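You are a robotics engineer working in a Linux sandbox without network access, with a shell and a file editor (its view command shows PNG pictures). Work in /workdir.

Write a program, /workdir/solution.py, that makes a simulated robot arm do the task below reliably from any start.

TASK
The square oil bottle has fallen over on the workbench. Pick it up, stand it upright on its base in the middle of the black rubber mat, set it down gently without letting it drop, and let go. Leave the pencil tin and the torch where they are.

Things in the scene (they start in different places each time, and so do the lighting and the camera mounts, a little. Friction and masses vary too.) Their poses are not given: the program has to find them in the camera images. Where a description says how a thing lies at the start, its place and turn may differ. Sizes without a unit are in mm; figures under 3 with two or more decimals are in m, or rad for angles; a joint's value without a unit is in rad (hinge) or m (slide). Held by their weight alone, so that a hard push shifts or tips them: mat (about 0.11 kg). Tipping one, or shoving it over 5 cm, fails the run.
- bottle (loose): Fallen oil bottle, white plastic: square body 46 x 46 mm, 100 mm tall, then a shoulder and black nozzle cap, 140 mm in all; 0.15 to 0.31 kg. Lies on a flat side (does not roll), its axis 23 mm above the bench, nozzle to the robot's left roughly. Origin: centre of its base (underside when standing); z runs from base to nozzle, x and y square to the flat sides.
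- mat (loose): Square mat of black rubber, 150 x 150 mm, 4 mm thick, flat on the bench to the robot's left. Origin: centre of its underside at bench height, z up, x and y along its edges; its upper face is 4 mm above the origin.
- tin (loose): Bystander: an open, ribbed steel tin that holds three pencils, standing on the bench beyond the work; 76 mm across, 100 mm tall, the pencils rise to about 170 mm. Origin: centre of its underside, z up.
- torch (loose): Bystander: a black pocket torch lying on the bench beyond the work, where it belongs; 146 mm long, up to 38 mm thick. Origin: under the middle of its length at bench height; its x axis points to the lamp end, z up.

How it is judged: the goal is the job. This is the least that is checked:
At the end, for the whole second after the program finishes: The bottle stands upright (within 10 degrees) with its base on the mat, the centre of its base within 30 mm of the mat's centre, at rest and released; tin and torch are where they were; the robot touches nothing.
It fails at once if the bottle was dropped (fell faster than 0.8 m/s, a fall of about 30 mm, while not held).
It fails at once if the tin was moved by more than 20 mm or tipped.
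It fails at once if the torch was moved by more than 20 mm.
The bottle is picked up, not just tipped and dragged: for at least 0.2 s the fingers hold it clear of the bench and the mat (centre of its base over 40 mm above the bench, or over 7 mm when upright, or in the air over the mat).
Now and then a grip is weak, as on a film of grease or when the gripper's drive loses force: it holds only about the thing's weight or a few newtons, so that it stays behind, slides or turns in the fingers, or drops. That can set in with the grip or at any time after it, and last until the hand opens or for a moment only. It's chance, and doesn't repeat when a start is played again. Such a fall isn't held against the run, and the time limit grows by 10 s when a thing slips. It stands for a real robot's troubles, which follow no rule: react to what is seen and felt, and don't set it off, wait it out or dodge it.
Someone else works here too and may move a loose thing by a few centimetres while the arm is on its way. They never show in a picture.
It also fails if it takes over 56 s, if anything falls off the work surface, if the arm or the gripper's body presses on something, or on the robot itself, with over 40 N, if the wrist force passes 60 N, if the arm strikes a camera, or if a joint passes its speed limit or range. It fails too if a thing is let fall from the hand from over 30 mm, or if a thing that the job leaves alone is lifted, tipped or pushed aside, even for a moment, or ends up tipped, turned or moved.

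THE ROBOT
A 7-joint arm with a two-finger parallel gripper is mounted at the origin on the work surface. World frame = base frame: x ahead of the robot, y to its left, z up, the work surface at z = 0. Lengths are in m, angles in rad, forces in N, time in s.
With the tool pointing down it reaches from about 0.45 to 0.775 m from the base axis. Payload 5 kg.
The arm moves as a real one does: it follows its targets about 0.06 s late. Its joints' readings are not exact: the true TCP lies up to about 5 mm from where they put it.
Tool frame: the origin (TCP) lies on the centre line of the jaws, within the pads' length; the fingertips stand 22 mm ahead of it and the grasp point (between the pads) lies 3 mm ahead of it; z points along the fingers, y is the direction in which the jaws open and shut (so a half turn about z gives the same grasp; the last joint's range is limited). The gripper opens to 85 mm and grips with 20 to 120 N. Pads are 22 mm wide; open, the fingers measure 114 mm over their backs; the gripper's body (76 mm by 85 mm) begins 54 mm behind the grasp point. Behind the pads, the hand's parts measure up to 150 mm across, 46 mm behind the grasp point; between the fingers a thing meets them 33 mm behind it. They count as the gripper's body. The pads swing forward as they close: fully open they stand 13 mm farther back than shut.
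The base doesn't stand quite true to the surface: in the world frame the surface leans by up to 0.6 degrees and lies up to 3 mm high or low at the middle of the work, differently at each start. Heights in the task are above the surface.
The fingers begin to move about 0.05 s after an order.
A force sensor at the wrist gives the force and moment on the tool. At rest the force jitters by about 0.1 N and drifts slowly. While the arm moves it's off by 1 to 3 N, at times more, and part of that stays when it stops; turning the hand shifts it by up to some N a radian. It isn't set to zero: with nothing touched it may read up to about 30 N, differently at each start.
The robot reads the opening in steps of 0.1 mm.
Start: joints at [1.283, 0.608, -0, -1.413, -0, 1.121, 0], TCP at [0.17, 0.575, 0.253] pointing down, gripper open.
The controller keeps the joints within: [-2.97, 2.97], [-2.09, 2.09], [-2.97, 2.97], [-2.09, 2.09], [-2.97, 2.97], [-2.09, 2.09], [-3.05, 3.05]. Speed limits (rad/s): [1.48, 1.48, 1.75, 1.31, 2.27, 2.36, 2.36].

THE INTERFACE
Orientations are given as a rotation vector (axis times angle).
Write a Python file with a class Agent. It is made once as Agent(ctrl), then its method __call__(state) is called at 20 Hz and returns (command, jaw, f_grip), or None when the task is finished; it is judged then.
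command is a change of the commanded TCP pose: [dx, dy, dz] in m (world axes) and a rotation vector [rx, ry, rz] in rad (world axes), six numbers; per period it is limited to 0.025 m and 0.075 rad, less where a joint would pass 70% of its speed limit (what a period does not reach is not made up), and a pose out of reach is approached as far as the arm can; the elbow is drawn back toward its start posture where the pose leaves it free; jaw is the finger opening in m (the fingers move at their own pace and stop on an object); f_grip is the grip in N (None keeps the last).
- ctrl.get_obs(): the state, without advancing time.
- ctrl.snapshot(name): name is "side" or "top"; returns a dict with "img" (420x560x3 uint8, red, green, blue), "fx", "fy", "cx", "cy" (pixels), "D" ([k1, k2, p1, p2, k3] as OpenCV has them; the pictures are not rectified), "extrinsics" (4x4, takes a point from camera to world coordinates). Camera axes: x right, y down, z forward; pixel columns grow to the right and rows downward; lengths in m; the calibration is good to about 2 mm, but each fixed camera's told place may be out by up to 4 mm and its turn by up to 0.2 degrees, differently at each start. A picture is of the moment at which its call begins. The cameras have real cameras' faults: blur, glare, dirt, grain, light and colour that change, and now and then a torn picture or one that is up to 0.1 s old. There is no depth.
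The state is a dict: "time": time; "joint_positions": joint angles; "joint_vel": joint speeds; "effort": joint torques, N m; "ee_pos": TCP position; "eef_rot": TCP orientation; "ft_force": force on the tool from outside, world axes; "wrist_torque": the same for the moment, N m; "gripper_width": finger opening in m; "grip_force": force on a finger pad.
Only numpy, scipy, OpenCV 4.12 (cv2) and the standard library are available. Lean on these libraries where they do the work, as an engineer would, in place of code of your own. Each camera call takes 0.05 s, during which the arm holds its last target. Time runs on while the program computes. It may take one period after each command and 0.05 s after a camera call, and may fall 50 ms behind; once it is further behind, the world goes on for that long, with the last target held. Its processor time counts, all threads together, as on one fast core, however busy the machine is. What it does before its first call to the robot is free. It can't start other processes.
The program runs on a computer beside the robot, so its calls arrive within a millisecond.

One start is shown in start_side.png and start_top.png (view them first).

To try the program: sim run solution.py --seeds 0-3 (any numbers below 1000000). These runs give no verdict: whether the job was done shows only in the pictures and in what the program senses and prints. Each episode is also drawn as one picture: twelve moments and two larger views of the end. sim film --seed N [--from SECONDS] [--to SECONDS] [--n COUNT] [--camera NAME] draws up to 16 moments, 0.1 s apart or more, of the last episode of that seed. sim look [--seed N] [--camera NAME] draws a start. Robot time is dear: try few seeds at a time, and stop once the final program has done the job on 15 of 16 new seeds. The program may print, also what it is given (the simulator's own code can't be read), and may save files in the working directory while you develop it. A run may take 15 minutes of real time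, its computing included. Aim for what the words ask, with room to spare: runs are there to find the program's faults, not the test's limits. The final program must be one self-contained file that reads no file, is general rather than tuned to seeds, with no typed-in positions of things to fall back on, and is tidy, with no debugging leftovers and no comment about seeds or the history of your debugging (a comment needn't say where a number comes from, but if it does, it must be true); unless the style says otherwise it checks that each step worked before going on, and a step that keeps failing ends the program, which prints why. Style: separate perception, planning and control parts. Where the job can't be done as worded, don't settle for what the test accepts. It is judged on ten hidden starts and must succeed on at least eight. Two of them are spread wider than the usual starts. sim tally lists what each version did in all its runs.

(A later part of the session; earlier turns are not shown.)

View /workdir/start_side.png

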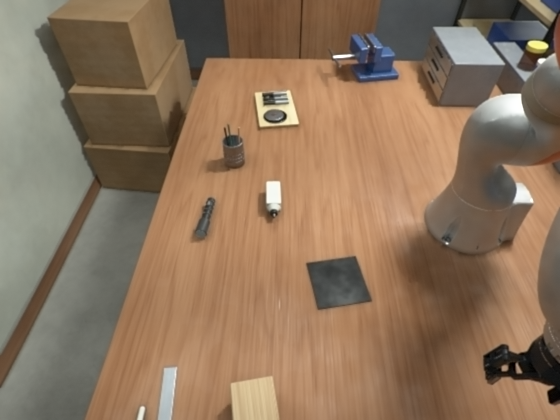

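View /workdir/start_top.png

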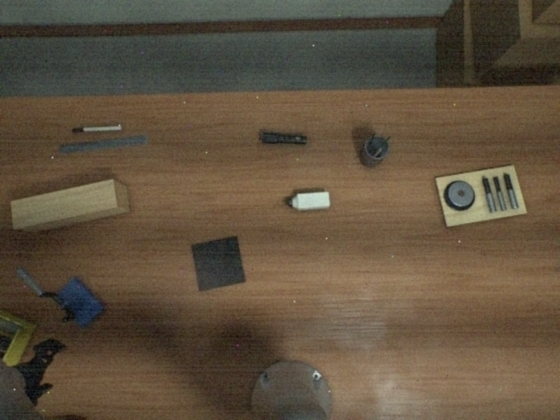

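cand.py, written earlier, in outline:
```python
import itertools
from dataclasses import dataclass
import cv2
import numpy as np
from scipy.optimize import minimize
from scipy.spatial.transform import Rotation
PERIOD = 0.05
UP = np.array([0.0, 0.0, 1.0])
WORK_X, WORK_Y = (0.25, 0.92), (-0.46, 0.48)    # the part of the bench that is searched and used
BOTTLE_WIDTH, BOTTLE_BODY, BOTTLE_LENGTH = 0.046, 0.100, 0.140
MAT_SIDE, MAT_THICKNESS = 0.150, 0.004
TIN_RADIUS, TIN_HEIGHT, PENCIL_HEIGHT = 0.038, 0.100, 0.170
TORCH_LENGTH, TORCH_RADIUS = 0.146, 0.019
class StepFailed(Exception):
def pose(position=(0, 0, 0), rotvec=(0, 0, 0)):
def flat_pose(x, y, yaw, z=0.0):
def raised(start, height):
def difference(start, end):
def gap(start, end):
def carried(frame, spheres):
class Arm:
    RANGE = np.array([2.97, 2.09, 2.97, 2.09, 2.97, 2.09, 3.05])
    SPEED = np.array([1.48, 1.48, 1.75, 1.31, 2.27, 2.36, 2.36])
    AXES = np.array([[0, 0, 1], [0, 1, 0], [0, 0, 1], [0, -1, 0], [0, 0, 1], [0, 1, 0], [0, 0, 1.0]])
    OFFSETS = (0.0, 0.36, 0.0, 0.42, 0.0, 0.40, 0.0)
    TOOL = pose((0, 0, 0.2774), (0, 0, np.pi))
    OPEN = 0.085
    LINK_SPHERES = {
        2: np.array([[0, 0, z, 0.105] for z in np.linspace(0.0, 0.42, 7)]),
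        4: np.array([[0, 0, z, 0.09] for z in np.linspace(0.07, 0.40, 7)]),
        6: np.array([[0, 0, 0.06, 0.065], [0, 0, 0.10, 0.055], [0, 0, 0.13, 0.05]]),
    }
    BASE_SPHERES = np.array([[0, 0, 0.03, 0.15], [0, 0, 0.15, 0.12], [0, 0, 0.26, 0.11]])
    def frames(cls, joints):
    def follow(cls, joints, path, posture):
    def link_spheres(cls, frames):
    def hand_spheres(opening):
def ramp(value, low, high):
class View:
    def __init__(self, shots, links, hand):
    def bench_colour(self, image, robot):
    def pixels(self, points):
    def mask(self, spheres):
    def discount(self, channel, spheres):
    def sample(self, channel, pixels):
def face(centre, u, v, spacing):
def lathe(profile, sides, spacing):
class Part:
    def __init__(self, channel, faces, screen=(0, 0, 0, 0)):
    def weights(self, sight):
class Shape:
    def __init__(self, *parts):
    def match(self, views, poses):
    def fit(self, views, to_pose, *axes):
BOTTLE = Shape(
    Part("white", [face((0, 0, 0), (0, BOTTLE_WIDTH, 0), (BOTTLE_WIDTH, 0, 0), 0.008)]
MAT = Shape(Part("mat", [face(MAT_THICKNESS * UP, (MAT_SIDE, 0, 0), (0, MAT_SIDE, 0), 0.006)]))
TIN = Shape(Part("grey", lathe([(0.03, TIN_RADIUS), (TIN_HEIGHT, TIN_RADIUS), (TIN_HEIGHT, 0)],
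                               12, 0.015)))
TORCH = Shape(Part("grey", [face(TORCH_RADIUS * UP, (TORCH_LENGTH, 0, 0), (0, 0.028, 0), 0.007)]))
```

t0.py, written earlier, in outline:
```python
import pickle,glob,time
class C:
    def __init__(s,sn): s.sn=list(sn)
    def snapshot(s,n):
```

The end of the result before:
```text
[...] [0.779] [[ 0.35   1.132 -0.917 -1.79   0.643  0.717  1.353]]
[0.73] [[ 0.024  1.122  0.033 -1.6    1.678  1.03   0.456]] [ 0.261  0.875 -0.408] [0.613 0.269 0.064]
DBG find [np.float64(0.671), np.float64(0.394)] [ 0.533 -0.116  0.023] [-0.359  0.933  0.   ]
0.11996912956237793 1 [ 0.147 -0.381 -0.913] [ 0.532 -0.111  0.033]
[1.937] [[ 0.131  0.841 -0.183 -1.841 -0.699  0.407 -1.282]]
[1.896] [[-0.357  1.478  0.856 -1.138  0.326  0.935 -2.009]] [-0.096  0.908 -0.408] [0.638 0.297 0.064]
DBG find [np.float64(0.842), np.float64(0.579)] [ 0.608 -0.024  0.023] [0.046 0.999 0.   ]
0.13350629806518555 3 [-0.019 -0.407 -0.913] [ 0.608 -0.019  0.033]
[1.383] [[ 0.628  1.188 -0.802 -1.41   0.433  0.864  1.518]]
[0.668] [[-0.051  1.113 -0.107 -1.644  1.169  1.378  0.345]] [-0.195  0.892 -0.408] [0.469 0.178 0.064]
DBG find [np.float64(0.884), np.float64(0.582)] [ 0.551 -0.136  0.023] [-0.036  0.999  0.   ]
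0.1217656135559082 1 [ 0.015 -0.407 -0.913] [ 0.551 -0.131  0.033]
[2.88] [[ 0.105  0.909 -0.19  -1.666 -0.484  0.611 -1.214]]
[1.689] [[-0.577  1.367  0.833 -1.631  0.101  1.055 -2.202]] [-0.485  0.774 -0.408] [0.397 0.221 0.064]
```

```bash
cd /workdir; sim run dev.py --seeds 0-1; ls pics data
```

```text
seed 0: ran (32.43 s, 0.18 s of it while the program computed)
  peaks (forces smoothed over 0.04 s; joint_speed as a share of its limit): {'wrist_N': 8.56, 'joint_speed': 0.41}
  printed:
    DBG scene [0.6161 0.2782] [0.809  0.0166] [ 0.7781 -0.1877]
    DBG find [np.float64(0.879), np.float64(0.484)] [ 0.4221 -0.2536  0.023 ] [0.521 0.854 0.   ]
      0.4 s  planned
    DBG scene [0.6162 0.2783] [0.8097 0.0168] [ 0.7778 -0.1871]
    DBG find [np.float64(0.474), np.float64(0.278)] [ 0.4195 -0.2509  0.023 ] [0.482 0.876 0.   ]
      5.5 s  ready
    DBG scene [0.6167 0.2785] [0.8096 0.0175] [ 0.7779 -0.1879]
    DBG find [np.float64(0.346), np.float64(0.258)] [ 0.4217 -0.2521  0.023 ] [0.462 0.887 0.   ]
      8.6 s  gripped
    DBG scene [0.6169 0.2784] [0.8096 0.0175] [ 0.778  -0.1866]
    DBG held 0.325 [0.323] [-0.0002 -0.      0.0016  0.      0.0286 -0.    ]
     12.1 s  at
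    DBG scene [0.6162 0.2783] [0.8098 0.0169] [ 0.7779 -0.1873]
    DBG held 0.266 [0.244] [-0.0138  0.     -0.023  -0.     -0.9518  0.    ]
     16.6 s  at
    DBG scene [0.6155 0.2774] [0.8042 0.023 ] [ 0.776  -0.1883]
    DBG held 0.495 [0.464] [-0.0044 -0.     -0.0049  0.      0.0559  0.    ]
     20.3 s  at
    DBG scene [0.616  0.2778] [0.8045 0.0229] [ 0.7764 -0.1883]
    DBG held 0.491 [0.465] [-0.0031 -0.     -0.0046  0.      0.0609  0.    ]
     23.2 s  touch True 0.0016619306993155558
    DBG scene [0.6161 0.2777] [0.8045 0.0229] [ 0.7766 -0.1882]
    DBG held 0.467 [0.44] [-0.0384  0.     -0.0107  0.     -0.2529 -0.    ]
    DBG scene [0.6158 0.2773] [0.8045 0.0229] [ 0.7763 -0.1883]
    DBG find [np.float64(0.094), np.float64(0.417)] [0.6204 0.278  0.059 ] [0. 0. 1.]
    DBG scene [0.6156 0.2772] [0.8101 0.0168] [ 0.7767 -0.1873]
    DBG find [np.float64(0.178), np.float64(0.388)] [0.6196 0.2792 0.059 ] [0. 0. 1.]
     31.1 s  end
    saved data/run_a_5.7288.pkl
seed 1: ran (9.5 s, 0.2 s of it while the program computed)
  peaks (forces smoothed over 0.04 s; joint_speed as a share of its limit): {'wrist_N': 11.06, 'joint_speed': 0.36}
  printed:
    DBG scene [0.6368 0.3066] [ 0.7653 -0.2849] [0.775  0.0642]
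    DBG find [np.float64(0.669), np.float64(0.39)] [ 0.5329 -0.1164  0.023 ] [-0.347  0.938  0.   ]
      0.5 s  planned
    DBG scene [0.6379 0.3058] [ 0.775 -0.298] [0.7779 0.0629]
    DBG find [np.float64(0.345), np.float64(0.302)] [ 0.5308 -0.117   0.023 ] [-0.309  0.951  0.   ]
      4.5 s  ready
    DBG scene [0.638  0.3056] [ 0.775 -0.298] [0.7763 0.067 ]
    DBG find [np.float64(0.254), np.float64(0.199)] [ 0.5334 -0.1161  0.023 ] [-0.371  0.928  0.   ]
      7.3 s  gripped
    DBG scene [0.6378 0.3058] [ 0.775 -0.298] [0.7765 0.0676]
    DBG held 0.321 [0.24] [-0.0222 -0.     -0.0044  0.      1.1446 -0.    ]
    Traceback (most recent call last):
      File "/workdir/dev.py", line 779, in __call__
        try: r=s.a(st)
               ~~~^^^^
      File "/workdir/dev.py", line 714, in __call__
        return next(self.script, None)
      File "/workdir/dev.py", line 749, in run
        yield from c.move(stop)
      File "/workdir/dev.py", line 665, in move
        if (yield from self.follow(path, knocked)):
            ^^^^^^^^^^^^^^^^^^^^^^^^^^^^^^^^^^^^^
      File "/workdir/dev.py", line 639, in follow
        if stop():
           ~~~~^^
      File "/workdir/dev.py", line 662, in knocked
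        self.check_grip()
        ~~~~~~~~~~~~~~~^^
      File "/workdir/dev.py", line 633, in check_grip
        raise StepFailed("the bottle slipped from between the pads")
    program.StepFailed: the bottle slipped from between the pads
    
    saved data/run_a_1.7100.pkl
seed 0 drawn, picture: /workdir/pics/film_8_0.png
seed 1 drawn, picture: /workdir/pics/film_8_1.png
2 run
data:
run_a_1.7100.pkl
run_a_5.7288.pkl
start_0_893.pkl
start_1_891.pkl
start_2_889.pkl
start_3_890.pkl
start_4_2155.pkl
start_5_2158.pkl

pics:
all0.png
all1.png
feat.png
film_8_0.png
film_8_1.png
fit.png
rect.png
zoom.png
```

View /workdir/pics/film_8_0.png

```bash
cd /workdir; cat > an.py <<'E'
import pickle,sys,numpy as np
np.set_printoptions(precision=3,suppress=True,linewidth=200)
log,shots=pickle.load(open(sys.argv[1],'rb'))
a,b,k=float(sys.argv[2]),float(sys.argv[3]),int(sys.argv[4])
f0=log[0][0]['ft_force']
for st,r in log[::k]:
    if a<=st['time']<=b: print('%.2f'%st['time'],st['joint_positions'],st['ee_pos']*1e3//.1/10,(st['ft_force']-f0).round(1),'%.1f %.1f'%(st['gripper_width']*1e3,st['grip_force']),'v%.3f'%abs(st['joint_vel']).max(), None if r is None else '%.1f %.1f'%(np.linalg.norm(r[0][:3])*1e3,np.linalg.norm(r[0][3:])*1e3))
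E
python3 an.py data/run_a_5.7288.pkl 0 32 4;python3 an.py data/run_a_1.7100.pkl 6 32 1
```

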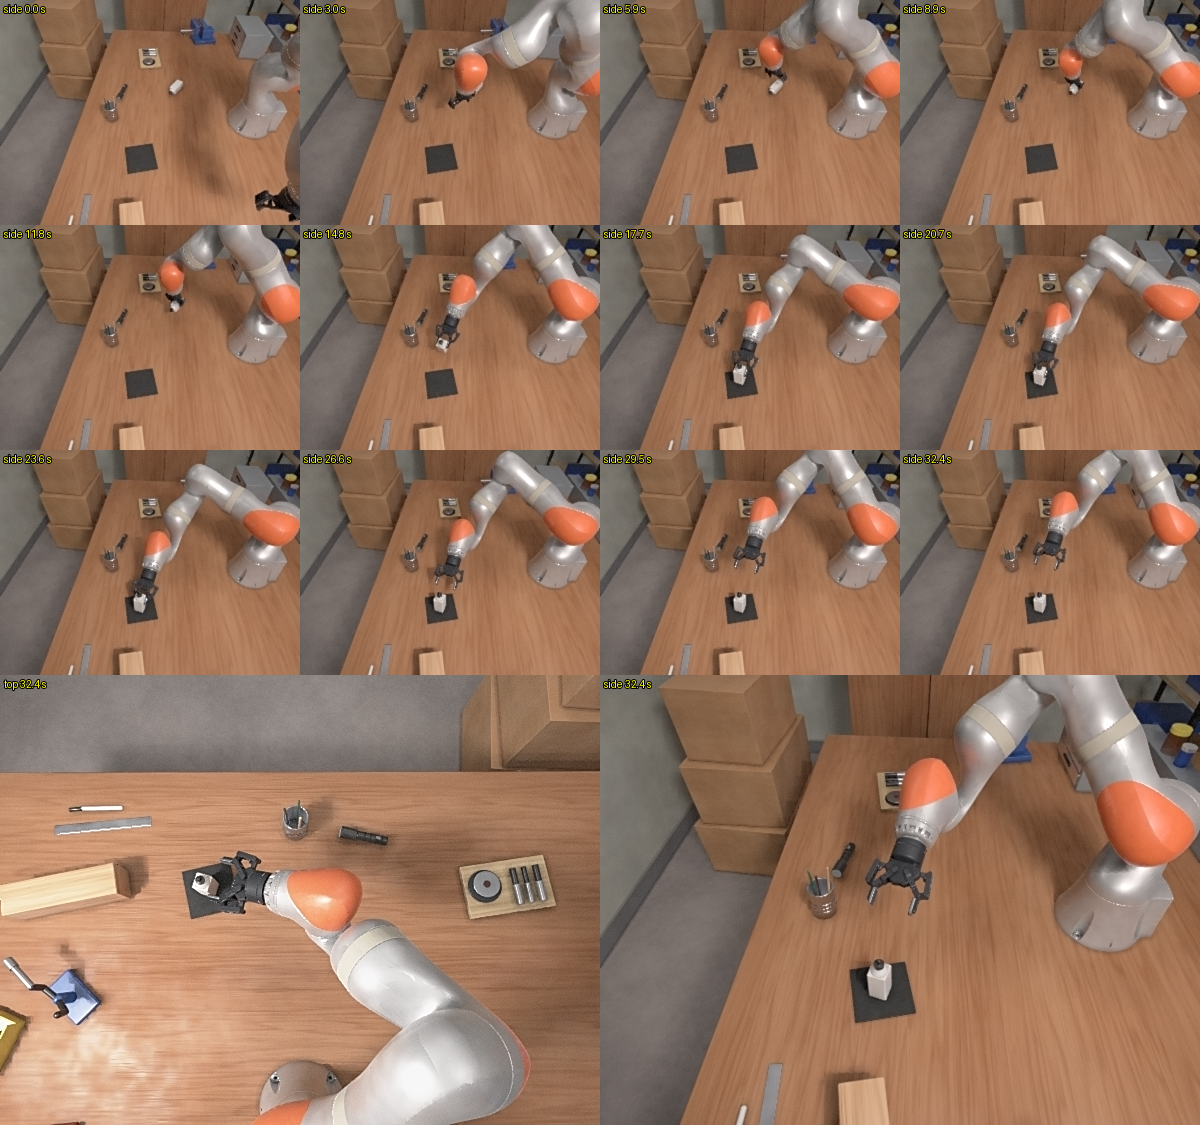

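```text
0.00 [ 1.283  0.608  0.    -1.413 -0.     1.121  0.   ] [170.2 575.3 253.3] [0. 0. 0.] 85.4 0.0 v0.001 0.4 1.2
0.63 [ 1.28   0.607 -0.004 -1.416  0.001  1.117  0.005] [173.7 573.8 252.8] [-0.8  0.7 -0.3] 85.0 0.0 v0.062 3.5 10.9
0.83 [ 1.266  0.603 -0.018 -1.429  0.005  1.104  0.026] [188.1 567.7 250.7] [-1.3 -0.1  0.4] 85.0 0.0 v0.143 6.6 20.4
1.03 [ 1.241  0.597 -0.044 -1.45   0.011  1.082  0.063] [213.1 555.8 247. ] [0.  0.9 0.7] 85.0 0.0 v0.225 9.4 29.4
1.23 [ 1.207  0.589 -0.08  -1.479  0.019  1.051  0.116] [247.2 537.3 241.8] [ 0.1  0.6 -0.1] 85.0 0.0 v0.306 12.0 37.7
1.43 [ 1.165  0.582 -0.124 -1.514  0.027  1.013  0.186] [288.3 510.8 235.1] [ 1.  -0.8 -0.2] 85.0 0.0 v0.384 14.3 45.2
1.63 [ 1.116  0.576 -0.177 -1.552  0.035  0.971  0.271] [333.6 475.3 227.3] [ 1.3 -0.1  1.3] 85.0 0.0 v0.459 16.1 51.6
1.83 [ 1.062  0.574 -0.236 -1.593  0.042  0.927  0.371] [380.  430.3 218.4] [ 1.5 -0.3  0.2] 85.0 0.0 v0.526 17.6 56.8
2.03 [ 1.004  0.577 -0.3   -1.633  0.049  0.883  0.482] [424.3 376.  208.6] [ 3.2 -0.5  0.6] 85.0 0.0 v0.581 18.5 60.8
2.23 [ 0.943  0.585 -0.367 -1.672  0.055  0.842  0.604] [463.1 313.4 198.1] [ 2.1 -1.   0.7] 85.0 0.0 v0.620 19.1 63.3
2.43 [ 0.878  0.601 -0.434 -1.706  0.064  0.806  0.731] [494.  244.5 187.3] [ 2.7 -2.1 -0.8] 85.0 0.0 v0.639 19.1 64.4
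2.63 [ 0.81   0.623 -0.499 -1.735  0.074  0.777  0.86 ] [515.  172.1 176.3] [ 1.9 -3.2  0.5] 85.0 0.0 v0.638 18.7 64.1
2.83 [ 0.737  0.65  -0.557 -1.759  0.087  0.754  0.988] [525.7  99.2 165.4] [ 2.1 -2.7  0.6] 85.0 0.0 v0.621 17.9 62.2
3.03 [ 0.662  0.682 -0.608 -1.778  0.102  0.739  1.11 ] [526.4  29.  154.9] [ 1.8 -5.1  2.4] 85.0 0.0 v0.590 16.8 59.0
3.23 [ 0.583  0.714 -0.648 -1.791  0.118  0.731  1.225] [518.5 -36.  144.9] [ 1.4 -5.2  0.1] 85.0 0.0 v0.549 15.2 54.4
3.43 [ 0.506  0.745 -0.679 -1.8    0.131  0.728  1.331] [504.5 -93.5 135.8] [ 0.1 -4.6  1.9] 85.0 0.0 v0.501 13.4 48.5
3.63 [ 0.431  0.774 -0.699 -1.805  0.142  0.729  1.426] [ 486.6 -142.4  127.7] [-1.2 -5.  -0.8] 85.0 0.0 v0.442 11.4 41.6
3.83 [ 0.363  0.797 -0.711 -1.808  0.148  0.732  1.509] [ 467.8 -181.8  120.8] [-0.1 -5.2  1.3] 85.0 0.0 v0.385 9.1 33.6
4.03 [ 0.302  0.813 -0.714 -1.809  0.146  0.735  1.581] [ 450.4 -212.   115.3] [-1.8 -4.6  1.4] 85.0 0.0 v0.325 6.7 25.0
4.23 [ 0.253  0.822 -0.707 -1.809  0.136  0.738  1.64 ] [ 436.6 -232.9  111.2] [-1.4 -5.5  1.1] 85.0 0.0 v0.258 4.2 15.7
4.43 [ 0.216  0.823 -0.695 -1.809  0.119  0.739  1.684] [ 427.7 -245.4  108.8] [-1.9 -4.5  0.8] 85.0 0.0 v0.180 1.6 6.1
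4.63 [ 0.194  0.818 -0.675 -1.809  0.095  0.738  1.714] [ 424.7 -249.4  108. ] [-1.5 -4.4  0.9] 85.0 0.0 v0.142 0.0 0.0
4.83 [ 0.178  0.809 -0.652 -1.809  0.067  0.737  1.737] [ 424.7 -249.4  108. ] [-1.6 -4.4  1. ] 85.0 0.0 v0.136 0.0 0.0
5.03 [ 0.163  0.801 -0.63  -1.809  0.041  0.736  1.758] [ 424.6 -249.4  107.9] [-1.5 -4.3  0.9] 85.0 0.0 v0.124 0.0 0.0
5.53 [ 0.148  0.793 -0.609 -1.809  0.016  0.735  1.778] [ 424.7 -249.3  107.9] [-1.4 -4.3  0.7] 85.0 0.0 v0.073 0.5 0.0
5.73 [ 0.134  0.792 -0.589 -1.809 -0.004  0.731  1.796] [ 424.7 -249.4  105.5] [-1.  -4.5  1.8] 85.0 0.0 v0.109 1.6 0.0
5.93 [ 0.118  0.799 -0.566 -1.809 -0.021  0.719  1.816] [ 424.7 -249.4   98.5] [-0.9 -4.   1.5] 85.0 0.0 v0.121 2.5 0.0
6.13 [ 0.1    0.815 -0.541 -1.808 -0.036  0.7    1.836] [ 424.7 -249.4   88. ] [-1.8 -4.4  1.1] 85.0 0.0 v0.121 3.2 0.0
6.33 [ 0.084  0.836 -0.518 -1.806 -0.049  0.679  1.856] [ 424.7 -249.4   75.3] [-1.8 -4.6  1.5] 85.0 0.0 v0.113 3.4 0.0
6.53 [ 0.069  0.859 -0.497 -1.803 -0.06   0.656  1.875] [ 424.7 -249.4   61.9] [-2.  -4.8  1.1] 85.0 0.0 v0.116 3.2 0.0
6.73 [ 0.055  0.881 -0.477 -1.799 -0.071  0.637  1.894] [ 424.7 -249.3   49.6] [-1.5 -4.5  1.2] 85.0 0.0 v0.099 2.5 0.0
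6.93 [ 0.043  0.898 -0.461 -1.795 -0.084  0.622  1.911] [ 424.6 -249.4   40. ] [-1.4 -4.2  1.2] 85.0 0.0 v0.078 1.6 0.0
7.13 [ 0.034  0.907 -0.448 -1.793 -0.096  0.614  1.925] [ 424.7 -249.3   34.3] [-1.7 -4.2  1. ] 85.0 0.0 v0.065 0.5 0.0
7.33 [ 0.027  0.907 -0.438 -1.792 -0.11   0.612  1.937] [ 424.7 -249.3   32.9] [-1.4 -4.2  0.8] 85.0 0.0 v0.067 0.0 0.0
7.53 [ 0.02   0.905 -0.429 -1.792 -0.123  0.613  1.948] [ 424.7 -249.3   33. ] [-1.4 -4.2  0.9] 85.0 0.0 v0.064 0.0 0.0
7.73 [ 0.014  0.902 -0.421 -1.792 -0.135  0.614  1.957] [ 424.7 -249.3   32.9] [-1.3 -4.2  1.1] 85.0 0.0 v0.060 0.0 0.0
8.23 [ 0.008  0.9   -0.412 -1.792 -0.147  0.614  1.967] [ 424.7 -249.3   32.9] [-1.1 -4.1  1.1] 79.5 0.0 v0.053 0.0 0.0
8.43 [ 0.002  0.898 -0.405 -1.792 -0.157  0.615  1.975] [ 424.7 -249.4   32.9] [-1.4 -4.4  1. ] 51.1 0.0 v0.052 0.0 0.0
8.98 [-0.003  0.896 -0.398 -1.792 -0.168  0.616  1.983] [ 424.7 -249.5   33.1] [-1.5 -4.5  7.7] 45.4 45.8 v0.030 0.2 0.0
9.18 [-0.008  0.893 -0.391 -1.793 -0.177  0.618  1.99 ] [ 424.7 -249.3   34. ] [-1.5 -4.3 -1.4] 45.4 46.2 v0.049 0.7 0.0
9.38 [-0.012  0.885 -0.386 -1.794 -0.187  0.624  1.996] [ 424.7 -249.3   36.9] [-1.2 -4.2 -1.5] 45.4 46.2 v0.051 1.1 0.0
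9.58 [-0.016  0.873 -0.381 -1.796 -0.197  0.632  2.   ] [ 424.7 -249.3   41.7] [-1.3 -4.3 -1.5] 45.4 46.2 v0.067 1.5 0.0
9.78 [-0.019  0.858 -0.376 -1.798 -0.206  0.643  2.003] [ 424.7 -249.3   48. ] [-1.5 -4.4 -1.6] 45.4 46.2 v0.081 1.8 0.0
9.98 [-0.023  0.841 -0.372 -1.801 -0.215  0.656  2.005] [ 424.7 -249.3   55.3] [-1.9 -4.  -1.8] 45.4 46.2 v0.090 2.0 0.0
10.18 [-0.026  0.823 -0.368 -1.803 -0.224  0.671  2.006] [ 424.6 -249.3   63.3] [-1.4 -4.  -1.6] 45.4 46.2 v0.092 2.1 0.0
10.38 [-0.029  0.805 -0.365 -1.805 -0.233  0.685  2.006] [ 424.7 -249.3   71.5] [-1.6 -4.3 -1.5] 45.4 46.2 v0.092 2.0 0.0
10.58 [-0.032  0.787 -0.361 -1.807 -0.241  0.7    2.007] [ 424.6 -249.3   79.4] [-1.4 -4.4 -1.2] 45.4 46.2 v0.084 1.8 0.0
10.78 [-0.035  0.771 -0.356 -1.808 -0.249  0.714  2.008] [ 424.7 -249.3   86.5] [-1.9 -4.8 -1.3] 45.4 46.2 v0.073 1.5 0.0
10.98 [-0.038  0.758 -0.352 -1.808 -0.255  0.725  2.009] [ 424.7 -249.3   92.4] [-1.2 -4.4 -1.5] 45.4 46.2 v0.057 1.1 0.0
11.18 [-0.042  0.748 -0.347 -1.809 -0.262  0.734  2.01 ] [ 424.7 -249.3   96.7] [-1.6 -4.2 -1.7] 45.4 46.2 v0.040 0.7 0.0
11.38 [-0.046  0.742 -0.342 -1.809 -0.268  0.739  2.013] [ 424.7 -249.3   99.1] [-1.7 -4.4 -1.5] 45.4 46.2 v0.026 0.2 0.0
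11.58 [-0.049  0.74  -0.337 -1.809 -0.273  0.741  2.017] [ 424.7 -249.3   99.7] [-1.4 -4.4 -1.5] 45.4 46.2 v0.026 0.0 0.0
11.78 [-0.053  0.739 -0.332 -1.809 -0.278  0.742  2.021] [ 424.7 -249.3   99.7] [-1.2 -4.3 -1.6] 45.4 46.2 v0.024 0.0 0.0
11.98 [-0.057  0.739 -0.328 -1.809 -0.282  0.742  2.025] [ 424.6 -249.3   99.7] [-1.3 -4.2 -1.4] 45.4 46.2 v0.024 0.0 0.0
12.48 [-0.06   0.738 -0.323 -1.809 -0.286  0.742  2.027] [ 424.9 -249.    99.7] [-1.6 -4.2 -1.4] 45.4 46.2 v0.035 1.2 3.8
12.68 [-0.069  0.732 -0.309 -1.808 -0.282  0.735  2.024] [ 429.3 -245.5   99.7] [-1.8 -4.8 -1.6] 45.4 46.2 v0.101 3.0 9.8
12.88 [-0.085  0.72  -0.282 -1.808 -0.266  0.717  2.01 ] [ 439.1 -237.2   99.7] [-2.1 -4.3 -1.4] 45.4 46.2 v0.170 4.7 15.5
13.08 [-0.11   0.704 -0.24  -1.807 -0.236  0.69   1.984] [ 453.9 -223.9   99.7] [-0.7 -4.5 -1.2] 45.4 46.2 v0.248 6.4 20.7
13.28 [-0.147  0.688 -0.181 -1.805 -0.192  0.654  1.944] [ 472.8 -205.    99.7] [-1.8 -4.6 -2.5] 45.4 46.2 v0.337 8.0 25.3
13.48 [-0.196  0.676 -0.104 -1.802 -0.132  0.613  1.889] [ 494.6 -180.5   99.7] [-2.4 -4.  -1.9] 45.4 46.2 v0.438 9.4 29.2
13.68 [-0.26   0.672 -0.006 -1.798 -0.057  0.569  1.818] [ 518.  -150.1   99.7] [-0.6 -4.5 -2.1] 45.4 46.2 v0.545 10.6 32.2
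13.88 [-0.337  0.683  0.114 -1.791  0.029  0.525  1.732] [ 541.4 -114.    99.7] [-2.2 -5.7 -3.1] 45.4 46.2 v0.641 11.6 34.3
14.08 [-0.421  0.713  0.249 -1.783  0.119  0.483  1.638] [563.4 -72.9  99.7] [-1.3 -4.1 -1.2] 45.4 46.2 v0.705 12.2 35.3
14.28 [-0.504  0.766  0.392 -1.771  0.201  0.446  1.543] [582.7 -27.9  99.7] [-0.6 -4.6 -3.1] 45.4 46.2 v0.714 12.5 35.3
14.48 [-0.574  0.841  0.532 -1.757  0.268  0.414  1.455] [598.3  19.6  99.7] [-1.1 -3.9 -3. ] 45.4 46.2 v0.666 12.4 34.3
14.68 [-0.624  0.935  0.657 -1.739  0.317  0.388  1.377] [609.5  67.7  99.7] [-0.8 -4.2 -3.4] 45.4 46.3 v0.577 11.9 32.2
14.88 [-0.653  1.039  0.762 -1.719  0.352  0.368  1.31 ] [616.5 114.4  99.8] [-1.2 -4.9 -5. ] 45.4 46.3 v0.524 11.0 29.2
15.08 [-0.663  1.142  0.848 -1.698  0.376  0.355  1.252] [619.7 157.7  99.8] [-1.1 -2.6 -4. ] 45.4 46.3 v0.500 9.7 25.3
15.28 [-0.661  1.236  0.914 -1.677  0.395  0.348  1.202] [619.9 195.7  99.8] [-0.3 -2.9 -4.4] 45.4 46.3 v0.437 8.1 20.7
15.48 [-0.652  1.315  0.962 -1.658  0.41   0.347  1.161] [618.5 226.8  99.8] [-0.8 -3.  -3.7] 45.4 46.3 v0.344 6.1 15.5
15.68 [-0.641  1.373  0.995 -1.642  0.423  0.348  1.129] [616.4 249.9  99.8] [ 0.3 -2.9 -4.8] 45.4 46.3 v0.233 3.9 9.8
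15.88 [-0.632  1.408  1.013 -1.633  0.436  0.35   1.107] [614.6 264.   99.8] [ 0.  -2.6 -4.7] 45.4 46.3 v0.112 1.5 3.8
16.08 [-0.628  1.418  1.017 -1.629  0.447  0.352  1.094] [614.  268.7  99.8] [-0.4 -3.1 -4.5] 45.4 46.3 v0.051 0.0 0.0
16.28 [-0.627  1.415  1.014 -1.629  0.457  0.353  1.086] [614.1 268.7  99.9] [-0.6 -2.9 -4.5] 45.4 46.3 v0.048 0.0 0.0
16.48 [-0.625  1.413  1.011 -1.629  0.466  0.354  1.078] [614.1 268.7  99.9] [-0.3 -3.2 -4.3] 45.4 46.3 v0.046 0.0 0.0
16.98 [-0.624  1.411  1.008 -1.629  0.476  0.355  1.071] [614.1 268.7  99.8] [-0.2 -2.9 -4.1] 45.4 46.3 v0.027 0.0 0.0
17.18 [-0.622  1.409  1.006 -1.629  0.484  0.357  1.064] [614.1 268.7  99.7] [-0.5 -3.1 -4.3] 45.4 46.3 v0.043 0.1 0.0
17.38 [-0.621  1.408  1.003 -1.629  0.493  0.358  1.057] [614.1 268.7  99.3] [-0.2 -3.2 -4.3] 45.4 46.3 v0.040 0.2 0.0
17.58 [-0.619  1.407  1.    -1.628  0.5    0.359  1.05 ] [614.1 268.7  98.6] [-0.6 -3.1 -4.4] 45.4 46.3 v0.039 0.2 0.0
17.78 [-0.618  1.407  0.997 -1.627  0.508  0.36   1.042] [614.1 268.7  97.7] [-0.6 -3.1 -4.4] 45.4 46.3 v0.036 0.3 0.0
17.98 [-0.616  1.407  0.994 -1.626  0.515  0.361  1.035] [614.1 268.7  96.6] [-0.7 -2.9 -4.4] 45.4 46.3 v0.037 0.3 0.0
18.18 [-0.615  1.408  0.991 -1.625  0.522  0.362  1.028] [614.1 268.7  95.5] [-0.4 -3.2 -4.5] 45.4 46.3 v0.036 0.3 0.0
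18.38 [-0.614  1.409  0.988 -1.624  0.529  0.363  1.021] [614.1 268.7  94.2] [-0.1 -2.8 -4.2] 45.4 46.3 v0.035 0.3 0.0
18.58 [-0.612  1.41   0.986 -1.623  0.535  0.364  1.014] [614.1 268.8  93. ] [-0.4 -3.1 -4.1] 45.4 46.3 v0.034 0.3 0.0
18.78 [-0.611  1.411  0.983 -1.622  0.541  0.364  1.007] [614.1 268.8  91.8] [-0.5 -2.8 -4.2] 45.4 46.3 v0.033 0.3 0.0
18.98 [-0.609  1.411  0.98  -1.621  0.547  0.365  1.   ] [614.1 268.8  90.8] [-0.3 -3.2 -4.5] 45.4 46.3 v0.031 0.2 0.0
19.18 [-0.608  1.411  0.978 -1.62   0.553  0.366  0.994] [614.1 268.8  90. ] [-0.6 -3.2 -4.1] 45.4 46.3 v0.030 0.2 0.0
19.38 [-0.607  1.411  0.975 -1.62   0.559  0.367  0.989] [614.1 268.8  89.4] [-0.6 -2.9 -4.2] 45.4 46.3 v0.030 0.1 0.0
19.58 [-0.606  1.41   0.973 -1.619  0.565  0.368  0.984] [614.1 268.8  89. ] [-0.2 -2.9 -4.4] 45.4 46.3 v0.030 0.0 0.0
19.78 [-0.605  1.409  0.971 -1.619  0.571  0.369  0.979] [614.1 268.8  88.9] [-0.1 -2.8 -4.2] 45.4 46.3 v0.029 0.0 0.0
19.98 [-0.604  1.407  0.969 -1.619  0.577  0.37   0.975] [614.1 268.8  88.9] [-0.5 -3.  -4.4] 45.4 46.3 v0.027 0.0 0.0
20.18 [-0.603  1.406  0.967 -1.619  0.583  0.371  0.971] [614.1 268.8  88.9] [-0.3 -2.9 -4.3] 45.4 46.3 v0.027 0.0 0.0
20.68 [-0.602  1.406  0.965 -1.619  0.588  0.372  0.966] [614.1 268.8  88.3] [-0.1 -3.2 -4.2] 45.4 46.3 v0.033 0.6 0.0
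20.88 [-0.6    1.41   0.963 -1.616  0.592  0.373  0.959] [614.1 268.8  85.9] [-0.4 -3.2 -4.2] 45.4 46.3 v0.034 0.6 0.0
21.08 [-0.599  1.413  0.96  -1.614  0.596  0.373  0.952] [614.1 268.8  83.5] [-0.4 -3.3 -4.3] 45.4 46.3 v0.034 0.6 0.0
21.28 [-0.598  1.417  0.957 -1.612  0.599  0.374  0.945] [614.1 268.8  81.1] [-0.5 -2.5 -4.1] 45.4 46.3 v0.033 0.6 0.0
21.48 [-0.596  1.421  0.955 -1.609  0.603  0.374  0.939] [614.  268.8  78.7] [-0.5 -2.9 -4.3] 45.4 46.3 v0.033 0.6 0.0
21.68 [-0.595  1.425  0.952 -1.607  0.607  0.375  0.932] [614.  268.8  76.3] [-0.3 -2.7 -4.6] 45.4 46.3 v0.033 0.6 0.0
21.88 [-0.594  1.429  0.949 -1.604  0.61   0.375  0.926] [614.1 268.8  73.9] [-0.4 -3.  -3.9] 45.4 46.3 v0.032 0.6 0.0
22.08 [-0.593  1.433  0.947 -1.602  0.614  0.376  0.919] [614.1 268.8  71.5] [-0.4 -3.1 -4. ] 45.4 46.3 v0.031 0.6 0.0
22.28 [-0.591  1.437  0.944 -1.599  0.617  0.377  0.913] [614.1 268.8  69.1] [-0.4 -3.  -4.3] 45.4 46.3 v0.031 0.6 0.0
22.48 [-0.59   1.441  0.942 -1.597  0.62   0.377  0.907] [614.1 268.8  66.7] [-0.5 -3.2 -4.1] 45.4 46.3 v0.030 0.6 0.0
22.68 [-0.589  1.442  0.94  -1.595  0.624  0.378  0.902] [614.1 268.8  65.6] [-0.  -2.8 -3.1] 45.4 46.5 v0.021 0.0 0.0
22.88 [-0.588  1.441  0.939 -1.596  0.628  0.379  0.899] [614.1 268.8  65.6] [ 0.2 -2.7 -3.1] 45.4 46.5 v0.020 0.0 0.0
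23.08 [-0.587  1.44   0.937 -1.596  0.632  0.38   0.896] [614.1 268.8  65.6] [ 0.1 -2.6 -3.1] 45.4 46.5 v0.020 0.0 0.0
23.58 [-0.587  1.439  0.936 -1.596  0.636  0.381  0.893] [614.1 268.8  65.6] [ 0.3 -2.6 -3.2] 45.4 46.5 v0.012 0.0 0.0
23.78 [-0.586  1.438  0.934 -1.596  0.64   0.382  0.89 ] [614.  268.9  65.7] [-0.3 -3.  -1.9] 72.8 0.0 v0.019 0.0 0.0
23.98 [-0.585  1.437  0.933 -1.596  0.644  0.382  0.887] [614.  268.9  65.7] [-0.5 -3.1 -1.9] 85.0 0.0 v0.018 0.0 0.0
24.18 [-0.585  1.435  0.931 -1.596  0.648  0.384  0.885] [614.  268.5  65.8] [-0.5 -2.9 -2. ] 85.0 0.0 v0.017 0.5 0.0
24.38 [-0.589  1.431  0.929 -1.599  0.651  0.387  0.883] [613.5 266.3  66.8] [-0.6 -3.1 -2.1] 85.0 0.0 v0.029 1.1 0.0
24.58 [-0.596  1.424  0.926 -1.605  0.654  0.393  0.881] [612.4 262.   68.7] [-0.2 -2.8 -1.7] 85.0 0.0 v0.047 1.6 0.0
24.78 [-0.607  1.414  0.922 -1.613  0.656  0.402  0.879] [610.9 256.   71.5] [-0.9 -2.9 -2. ] 85.0 0.0 v0.062 2.0 0.0
24.98 [-0.621  1.402  0.918 -1.623  0.659  0.412  0.878] [609.  248.7  74.8] [-0.5 -3.2 -2. ] 85.0 0.0 v0.072 2.3 0.0
25.18 [-0.636  1.388  0.913 -1.634  0.661  0.424  0.877] [606.7 240.5  78.6] [-0.6 -3.4 -2.2] 85.0 0.0 v0.077 2.4 0.0
25.38 [-0.651  1.374  0.908 -1.646  0.664  0.436  0.875] [604.3 232.1  82.5] [-0.8 -2.9 -2.3] 85.0 0.0 v0.077 2.4 0.0
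25.58 [-0.666  1.36   0.902 -1.657  0.667  0.449  0.873] [601.8 224.   86.3] [ 0.3 -3.2 -2.5] 85.0 0.0 v0.071 2.2 0.0
25.78 [-0.679  1.346  0.897 -1.666  0.671  0.461  0.871] [599.4 216.7  89.7] [-0.4 -2.6 -1.9] 85.0 0.0 v0.062 1.8 0.0
25.98 [-0.69   1.335  0.893 -1.675  0.675  0.471  0.868] [597.4 210.6  92.6] [-0.6 -2.9 -1.6] 85.0 0.0 v0.051 1.4 0.0
26.18 [-0.697  1.326  0.888 -1.68   0.68   0.479  0.864] [595.9 206.2  94.7] [-0.5 -3.1 -2.2] 85.0 0.0 v0.038 0.8 0.0
26.38 [-0.701  1.32   0.885 -1.684  0.686  0.484  0.86 ] [595.  203.7  96. ] [-0.7 -3.5 -2.2] 85.0 0.0 v0.029 0.2 0.0
26.58 [-0.7    1.317  0.882 -1.684  0.692  0.487  0.856] [594.8 203.1  96.2] [-0.7 -3.  -2.1] 85.0 0.0 v0.030 0.0 0.0
26.78 [-0.698  1.315  0.879 -1.684  0.698  0.488  0.852] [594.8 203.2  96.2] [-0.3 -3.3 -2. ] 85.0 0.0 v0.030 0.0 0.0
26.98 [-0.697  1.313  0.876 -1.684  0.704  0.49   0.847] [594.8 203.1  96.2] [-0.6 -3.2 -2.1] 85.0 0.0 v0.030 0.0 0.0
27.48 [-0.695  1.311  0.873 -1.685  0.71   0.492  0.844] [594.8 203.1  96.4] [-0.7 -3.  -2. ] 85.0 0.0 v0.030 0.6 0.0
27.68 [-0.694  1.303  0.872 -1.687  0.717  0.494  0.843] [594.7 203.2  99.2] [-0.5 -3.1 -2.7] 85.0 0.0 v0.060 1.5 0.0
27.88 [-0.694  1.287  0.872 -1.693  0.725  0.498  0.848] [594.8 203.1 105.6] [-0.4 -3.1 -2.4] 85.0 0.0 v0.098 2.3 0.0
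28.08 [-0.694  1.264  0.874 -1.701  0.734  0.504  0.857] [594.8 203.1 115.3] [ 0.2 -3.1 -2. ] 85.0 0.0 v0.132 3.0 0.0
28.28 [-0.695  1.235  0.877 -1.71   0.745  0.512  0.87 ] [594.8 203.1 127.8] [-0.9 -2.9 -2.1] 85.0 0.0 v0.160 3.6 0.0
28.48 [-0.696  1.201  0.881 -1.72   0.756  0.521  0.887] [594.8 203.1 142.5] [-0.9 -3.2 -2.2] 85.0 0.0 v0.182 4.0 0.0
28.68 [-0.697  1.163  0.885 -1.729  0.767  0.533  0.907] [594.8 203.1 158.6] [-0.2 -3.  -1.9] 85.0 0.0 v0.195 4.2 0.0
28.88 [-0.699  1.124  0.888 -1.737  0.779  0.547  0.929] [594.8 203.1 175.5] [-1.2 -3.6 -2. ] 85.0 0.0 v0.199 4.2 0.0
29.08 [-0.7    1.084  0.891 -1.744  0.79   0.562  0.951] [594.8 203.1 192.2] [-0.4 -2.9 -1.7] 85.0 0.0 v0.195 4.0 0.0
29.28 [-0.7    1.047  0.893 -1.748  0.801  0.578  0.972] [594.8 203.1 208. ] [-1.1 -3.4 -2.2] 85.0 0.0 v0.179 3.6 0.0
29.48 [-0.7    1.013  0.894 -1.751  0.811  0.594  0.991] [594.8 203.2 222.2] [-0.2 -2.7 -1.9] 85.0 0.0 v0.157 3.0 0.0
29.68 [-0.7    0.985  0.893 -1.752  0.82   0.608  1.007] [594.8 203.1 233.9] [-0.6 -2.9 -2.4] 85.0 0.0 v0.128 2.3 0.0
29.88 [-0.698  0.962  0.891 -1.753  0.829  0.62   1.017] [594.7 203.2 242.7] [-0.3 -3.1 -2.1] 85.0 0.0 v0.093 1.5 0.0
30.08 [-0.696  0.948  0.888 -1.753  0.837  0.629  1.022] [594.8 203.2 248.1] [-0.3 -3.1 -1.9] 85.0 0.0 v0.055 0.6 0.0
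30.28 [-0.693  0.941  0.883 -1.753  0.845  0.634  1.02 ] [594.8 203.2 250. ] [-0.4 -2.8 -1.8] 85.0 0.0 v0.036 0.0 0.0
30.48 [-0.69   0.937  0.877 -1.753  0.852  0.637  1.016] [594.8 203.1 249.9] [-0.3 -2.9 -2. ] 85.0 0.0 v0.034 0.0 0.0
30.68 [-0.687  0.934  0.872 -1.753  0.859  0.64   1.011] [594.8 203.1 250. ] [-0.4 -3.  -1.9] 85.0 0.0 v0.034 0.0 0.0
6.00 [ 0.244  0.864 -0.329 -1.839 -0.434  0.365 -1.483] [ 531.1 -111.8   33.2] [-0.2  1.1  0.1] 85.0 0.0 v0.036 0.0 0.0
6.05 [ 0.245  0.864 -0.33  -1.839 -0.433  0.364 -1.484] [ 531.1 -111.8   32.9] [0.4 1.6 0.2] 85.0 0.0 v0.041 0.0 0.0
6.10 [ 0.246  0.865 -0.331 -1.839 -0.431  0.364 -1.486] [ 531.1 -111.8   32.9] [0.2 1.5 0.5] 85.0 0.0 v0.033 0.0 0.0
6.15 [ 0.247  0.865 -0.332 -1.839 -0.429  0.363 -1.487] [ 531.1 -111.8   32.9] [0.3 1.5 0.4] 85.0 0.0 v0.029 0.0 0.0
6.20 [ 0.247  0.865 -0.332 -1.839 -0.428  0.363 -1.488] [ 531.1 -111.8   33. ] [0.3 1.6 0.5] 85.0 0.0 v0.035 0.0 0.0
6.25 [ 0.248  0.865 -0.333 -1.839 -0.426  0.363 -1.49 ] [ 531.1 -111.8   32.9] [0.3 1.6 0.5] 85.0 0.0 v0.039 0.0 0.0
6.30 [ 0.249  0.865 -0.334 -1.839 -0.424  0.363 -1.491] [ 531.1 -111.8   33. ] [0.4 1.4 0.4] 85.0 0.0 v0.032 0.0 0.0
6.35 [ 0.249  0.865 -0.335 -1.839 -0.423  0.363 -1.493] [ 531.1 -111.8   32.9] [0.3 1.3 0.2] 85.0 0.0 v0.027 0.0 0.0
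6.40 [ 0.25   0.866 -0.336 -1.839 -0.421  0.362 -1.494] [ 531.1 -111.8   33. ] [0.3 1.4 0.4] 85.0 0.0 v0.026 0.0 0.0
6.45 [ 0.25   0.866 -0.336 -1.839 -0.42   0.362 -1.495] [ 531.1 -111.8   32.9] [0.3 1.3 0.3] 85.0 0.0 v0.026 0.0 0.0
6.50 [ 0.251  0.866 -0.337 -1.839 -0.418  0.362 -1.496] [ 531.1 -111.8   32.9] [0.3 1.4 0.4] 85.0 0.0 v0.033 0.0 0.0
6.55 [ 0.251  0.866 -0.338 -1.839 -0.417  0.362 -1.498] [ 531.1 -111.8   32.9] [0.4 1.5 0.2] 85.0 0.0 v0.036 0.0 0.0
6.60 [ 0.252  0.866 -0.339 -1.839 -0.415  0.362 -1.499] [ 531.1 -111.8   32.9] [0.4 1.6 0.3] 85.0 0.0 v0.036 0.0 0.0
6.95 [ 0.253  0.866 -0.34  -1.839 -0.413  0.361 -1.501] [ 531.1 -111.8   33. ] [0.3 1.6 0.2] 85.0 0.0 v0.013 0.0 0.0
7.00 [ 0.253  0.866 -0.34  -1.839 -0.412  0.361 -1.502] [ 531.1 -111.8   32.9] [0.3 1.5 0.3] 79.5 0.0 v0.024 0.0 0.0
7.05 [ 0.254  0.867 -0.341 -1.839 -0.41   0.361 -1.503] [ 531.1 -111.8   32.9] [0.4 1.3 0.1] 72.8 0.0 v0.024 0.0 0.0
7.10 [ 0.254  0.867 -0.341 -1.839 -0.409  0.361 -1.504] [ 531.1 -111.8   32.9] [0.3 1.4 0.3] 65.8 0.0 v0.025 0.0 0.0
7.15 [ 0.255  0.867 -0.342 -1.839 -0.408  0.361 -1.505] [ 531.1 -111.8   32.9] [0.4 1.4 0.5] 58.6 0.0 v0.024 0.0 0.0
7.20 [ 0.255  0.867 -0.343 -1.839 -0.407  0.361 -1.506] [ 531.1 -111.8   32.9] [0.3 1.3 0.4] 51.1 0.0 v0.024 0.0 0.0
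7.25 [ 0.256  0.867 -0.343 -1.839 -0.406  0.361 -1.507] [ 531.2 -111.8   33.1] [ 1.8  2.8 14.6] 45.7 43.9 v0.023 0.0 0.0
7.30 [ 0.256  0.867 -0.344 -1.839 -0.404  0.36  -1.508] [ 531.3 -111.8   33.2] [-0.6  2.7  9.5] 45.7 44.3 v0.030 0.0 0.0
7.35 [ 0.257  0.867 -0.345 -1.838 -0.403  0.36  -1.509] [ 531.3 -111.8   33.2] [-0.6  2.6  9.7] 45.7 44.4 v0.033 0.5 0.0
7.75 [ 0.257  0.867 -0.346 -1.839 -0.401  0.36  -1.511] [ 531.1 -111.8   33.1] [ 0.3  1.  -1.3] 45.8 18.0 v0.022 1.5 0.0
7.80 [ 0.258  0.866 -0.346 -1.839 -0.399  0.361 -1.513] [ 531.  -111.8   33.6] [ 0.1  1.2 -1.3] 45.8 17.7 v0.047 2.5 0.0
7.85 [ 0.258  0.863 -0.346 -1.84  -0.398  0.363 -1.515] [ 531.  -111.8   35.2] [ 0.   1.7 -1.9] 45.8 16.7 v0.093 3.3 0.0
7.90 [ 0.258  0.857 -0.346 -1.841 -0.397  0.368 -1.518] [ 531.  -111.9   37.6] [ 0.3  1.1 -1.6] 45.8 15.2 v0.136 4.1 0.0
7.95 [ 0.257  0.849 -0.346 -1.842 -0.396  0.373 -1.522] [ 531.  -111.8   41. ] [ 1.   1.4 -1.1] 45.8 13.3 v0.173 4.8 0.0
8.00 [ 0.257  0.84  -0.345 -1.844 -0.395  0.38  -1.527] [ 531.  -111.8   45.2] [ 0.2  1.7 -0.7] 45.8 11.4 v0.207 5.3 0.0
8.05 [ 0.256  0.829 -0.345 -1.846 -0.394  0.388 -1.532] [ 531.  -111.8   50. ] [ 0.1  2.  -1.9] 45.7 15.4 v0.231 5.6 0.0
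8.10 [ 0.255  0.817 -0.344 -1.847 -0.393  0.398 -1.538] [ 531.1 -111.8   55.3] [ 0.   1.4 -1. ] 45.4 17.7 v0.249 5.8 0.0
8.15 [ 0.254  0.804 -0.343 -1.849 -0.393  0.408 -1.543] [ 531.  -111.8   60.9] [ 0.7  0.8 -1. ] 44.8 18.0 v0.259 5.8 0.0
8.20 [ 0.253  0.791 -0.342 -1.851 -0.392  0.418 -1.549] [ 531.  -111.8   66.7] [ 0.3  2.5 -0.2] 39.1 0.0 v0.262 None
```

```bash
cd /workdir; cat > vh.py <<'E'
import pickle,sys
from cand import *
from t0 import C
def looks(f):
    log,shots=pickle.load(open(f,'rb'))
    for i in range(0,len(shots)-5,6):
        st=shots[i][2]; P=Perception(C([(n,d) for n,d,_ in shots[i:i+6]])); P.look(st)
        yield st,P,[shots[i][1],shots[i+3][1]]
def und(s): return cv2.undistort(s['img'],np.array([[s["fx"], 0, s["cx"]], [0, s["fy"], s["cy"]], [0, 0, 1]]),s['D'])[:,:,::-1]
if __name__=='__main__':
  cols=[]
  for f in sys.argv[1:]:
    for st,P,ss in list(looks(f))[1:]:
        col=[]
        for v,s in zip(P.views,ss):
            p=st['ee_pos'].copy(); p[2]=min(p[2],.08)
            c=v.pixels(p)
            crop=lambda im: cv2.resize(cv2.getRectSubPix(im,(80,80),tuple(map(float,c))),(200,200),interpolation=cv2.INTER_CUBIC)
            ev=np.dstack([v.evidence[k] for k in ('black','white','white')])
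            col+=[crop(np.ascontiguousarray(und(s))),crop((ev*127+128).astype(np.uint8))]
        cols.append(np.vstack(col))
  while len(cols)%2: cols.append(cols[0]*0)
  h=len(cols)//2
  cv2.imwrite('pics/hand.png',np.vstack([np.hstack(cols[:h]),np.hstack(cols[h:])]))
E
python3 vh.py data/run_a_5.7288.pkl data/run_a_1.7100.pkl
cat > ns.py <<'E'
import pickle
from cand import *
np.set_printoptions(precision=4,suppress=True,linewidth=200)
rows=[]
for f in ('data/run_a_5.7288.pkl','data/run_a_1.7100.pkl'):
    log,_=pickle.load(open(f,'rb'))
    Q=np.array([s['joint_positions'] for s,_ in log]);T=np.array([s['time'] for s,_ in log])
    fr=Arm.frames(Q)
    axes = np.einsum("jnab,jb->jna", fr[:7, :, :3, :3], Arm.AXES)
    jac = np.concatenate([np.cross(axes, fr[7, :, :3, 3] - fr[:7, :, :3, 3]), axes], -1).transpose(1, 2, 0)
    for i in range(2,len(Q)-3,6):
        if T[i+1]-T[i-2]>.16: continue
        n=np.linalg.svd((jac[i]+jac[i+1])/2)[2][-1]; n*=np.sign(n[2])
        rows.append((T[i],n@(Q[i+1]-Q[i]),*(n*(Q[0]-Q[i]))))
R=np.array(rows)
w=np.linalg.lstsq(R[:,2:],R[:,1],rcond=None)[0];print(w,np.std(R[:,2:]@w-R[:,1]),np.std(R[:,1]))
print(np.c_[R[:,0],R[:,1]*1e3,R[:,2:].sum(1),R[:,4],R[:,2:]@w*1e3][::3])
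E
python3 ns.py
```

View /workdir/pics/hand.png

```text
[-0.0005  0.0291  0.028  44.946   0.0276  0.0244  0.0002] 0.00016315576789487345 0.004377187139759323
[[ 0.8333  0.3561 -0.0009  0.0129  0.4192]
 [ 1.7333  4.325  -0.0481  0.1377  4.152 ]
 [ 2.6333  9.5024 -0.2306  0.2935  9.4167]
 [ 3.5333 12.0568 -0.4975  0.349  12.6452]
 [ 4.4333 11.903  -0.7364  0.3406 12.4376]
 [ 5.6333  9.6905 -0.9272  0.3045  9.5601]
 [ 6.5333  6.9222 -1.1177  0.2321  6.6755]
 [ 7.4333  5.0095 -1.2415  0.1923  4.7901]
 [ 9.2833  3.5143 -1.329   0.1776  3.3521]
 [10.1833  2.8744 -1.3489  0.1844  2.9093]
 [11.0833  2.4804 -1.3518  0.1906  2.5946]
 [11.9833  2.0025 -1.3798  0.182   2.041 ]
 [13.1833  0.7482 -1.4443  0.1166  0.8661]
 [14.0833 -2.2175 -1.4817 -0.112  -1.8718]
 [14.9833 -2.5591 -1.1431 -0.2149 -2.6572]
 [15.8833 -3.3853 -0.9806 -0.2294 -3.4242]
 [17.0833 -2.9738 -0.9444 -0.2353 -2.9781]
 [17.9833 -2.5905 -0.915  -0.2387 -2.5646]
 [18.8833 -2.2405 -0.8888 -0.2412 -2.2356]
 [19.7833 -1.9929 -0.8685 -0.2443 -1.9557]
 [21.2833 -1.7124 -0.8424 -0.2463 -1.6572]
 [22.1833 -1.5301 -0.8223 -0.2462 -1.4961]
 [23.0833 -1.355  -0.8083 -0.248  -1.3481]
 [24.2833 -1.2548 -0.8015 -0.2513 -1.2342]
 [25.1833 -1.7187 -0.8461 -0.2658 -1.7209]
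 [26.0833 -2.2179 -0.8997 -0.2835 -2.196 ]
 [26.9833 -2.0314 -0.8972 -0.2896 -2.0353]
 [28.1833 -2.0373 -0.9166 -0.3081 -2.02  ]
 [29.0833 -2.4744 -1.0054 -0.3631 -2.5855]
 [29.9833 -2.919  -1.0782 -0.4121 -2.9915]
 [ 0.85   -0.053   0.0001  0.0045 -0.0027]
 [ 1.75   -0.2976  0.0111  0.0519 -0.2303]
 [ 2.65   -1.1163  0.0912  0.1097 -1.1126]
 [ 3.55   -2.1925  0.233   0.13   -1.9396]
 [ 4.75   -1.9777  0.2819  0.1348 -1.6575]
 [ 5.65   -2.4872  0.435   0.1168 -2.4975]
 [ 6.55   -2.6449  0.4987  0.1148 -2.2485]]
```

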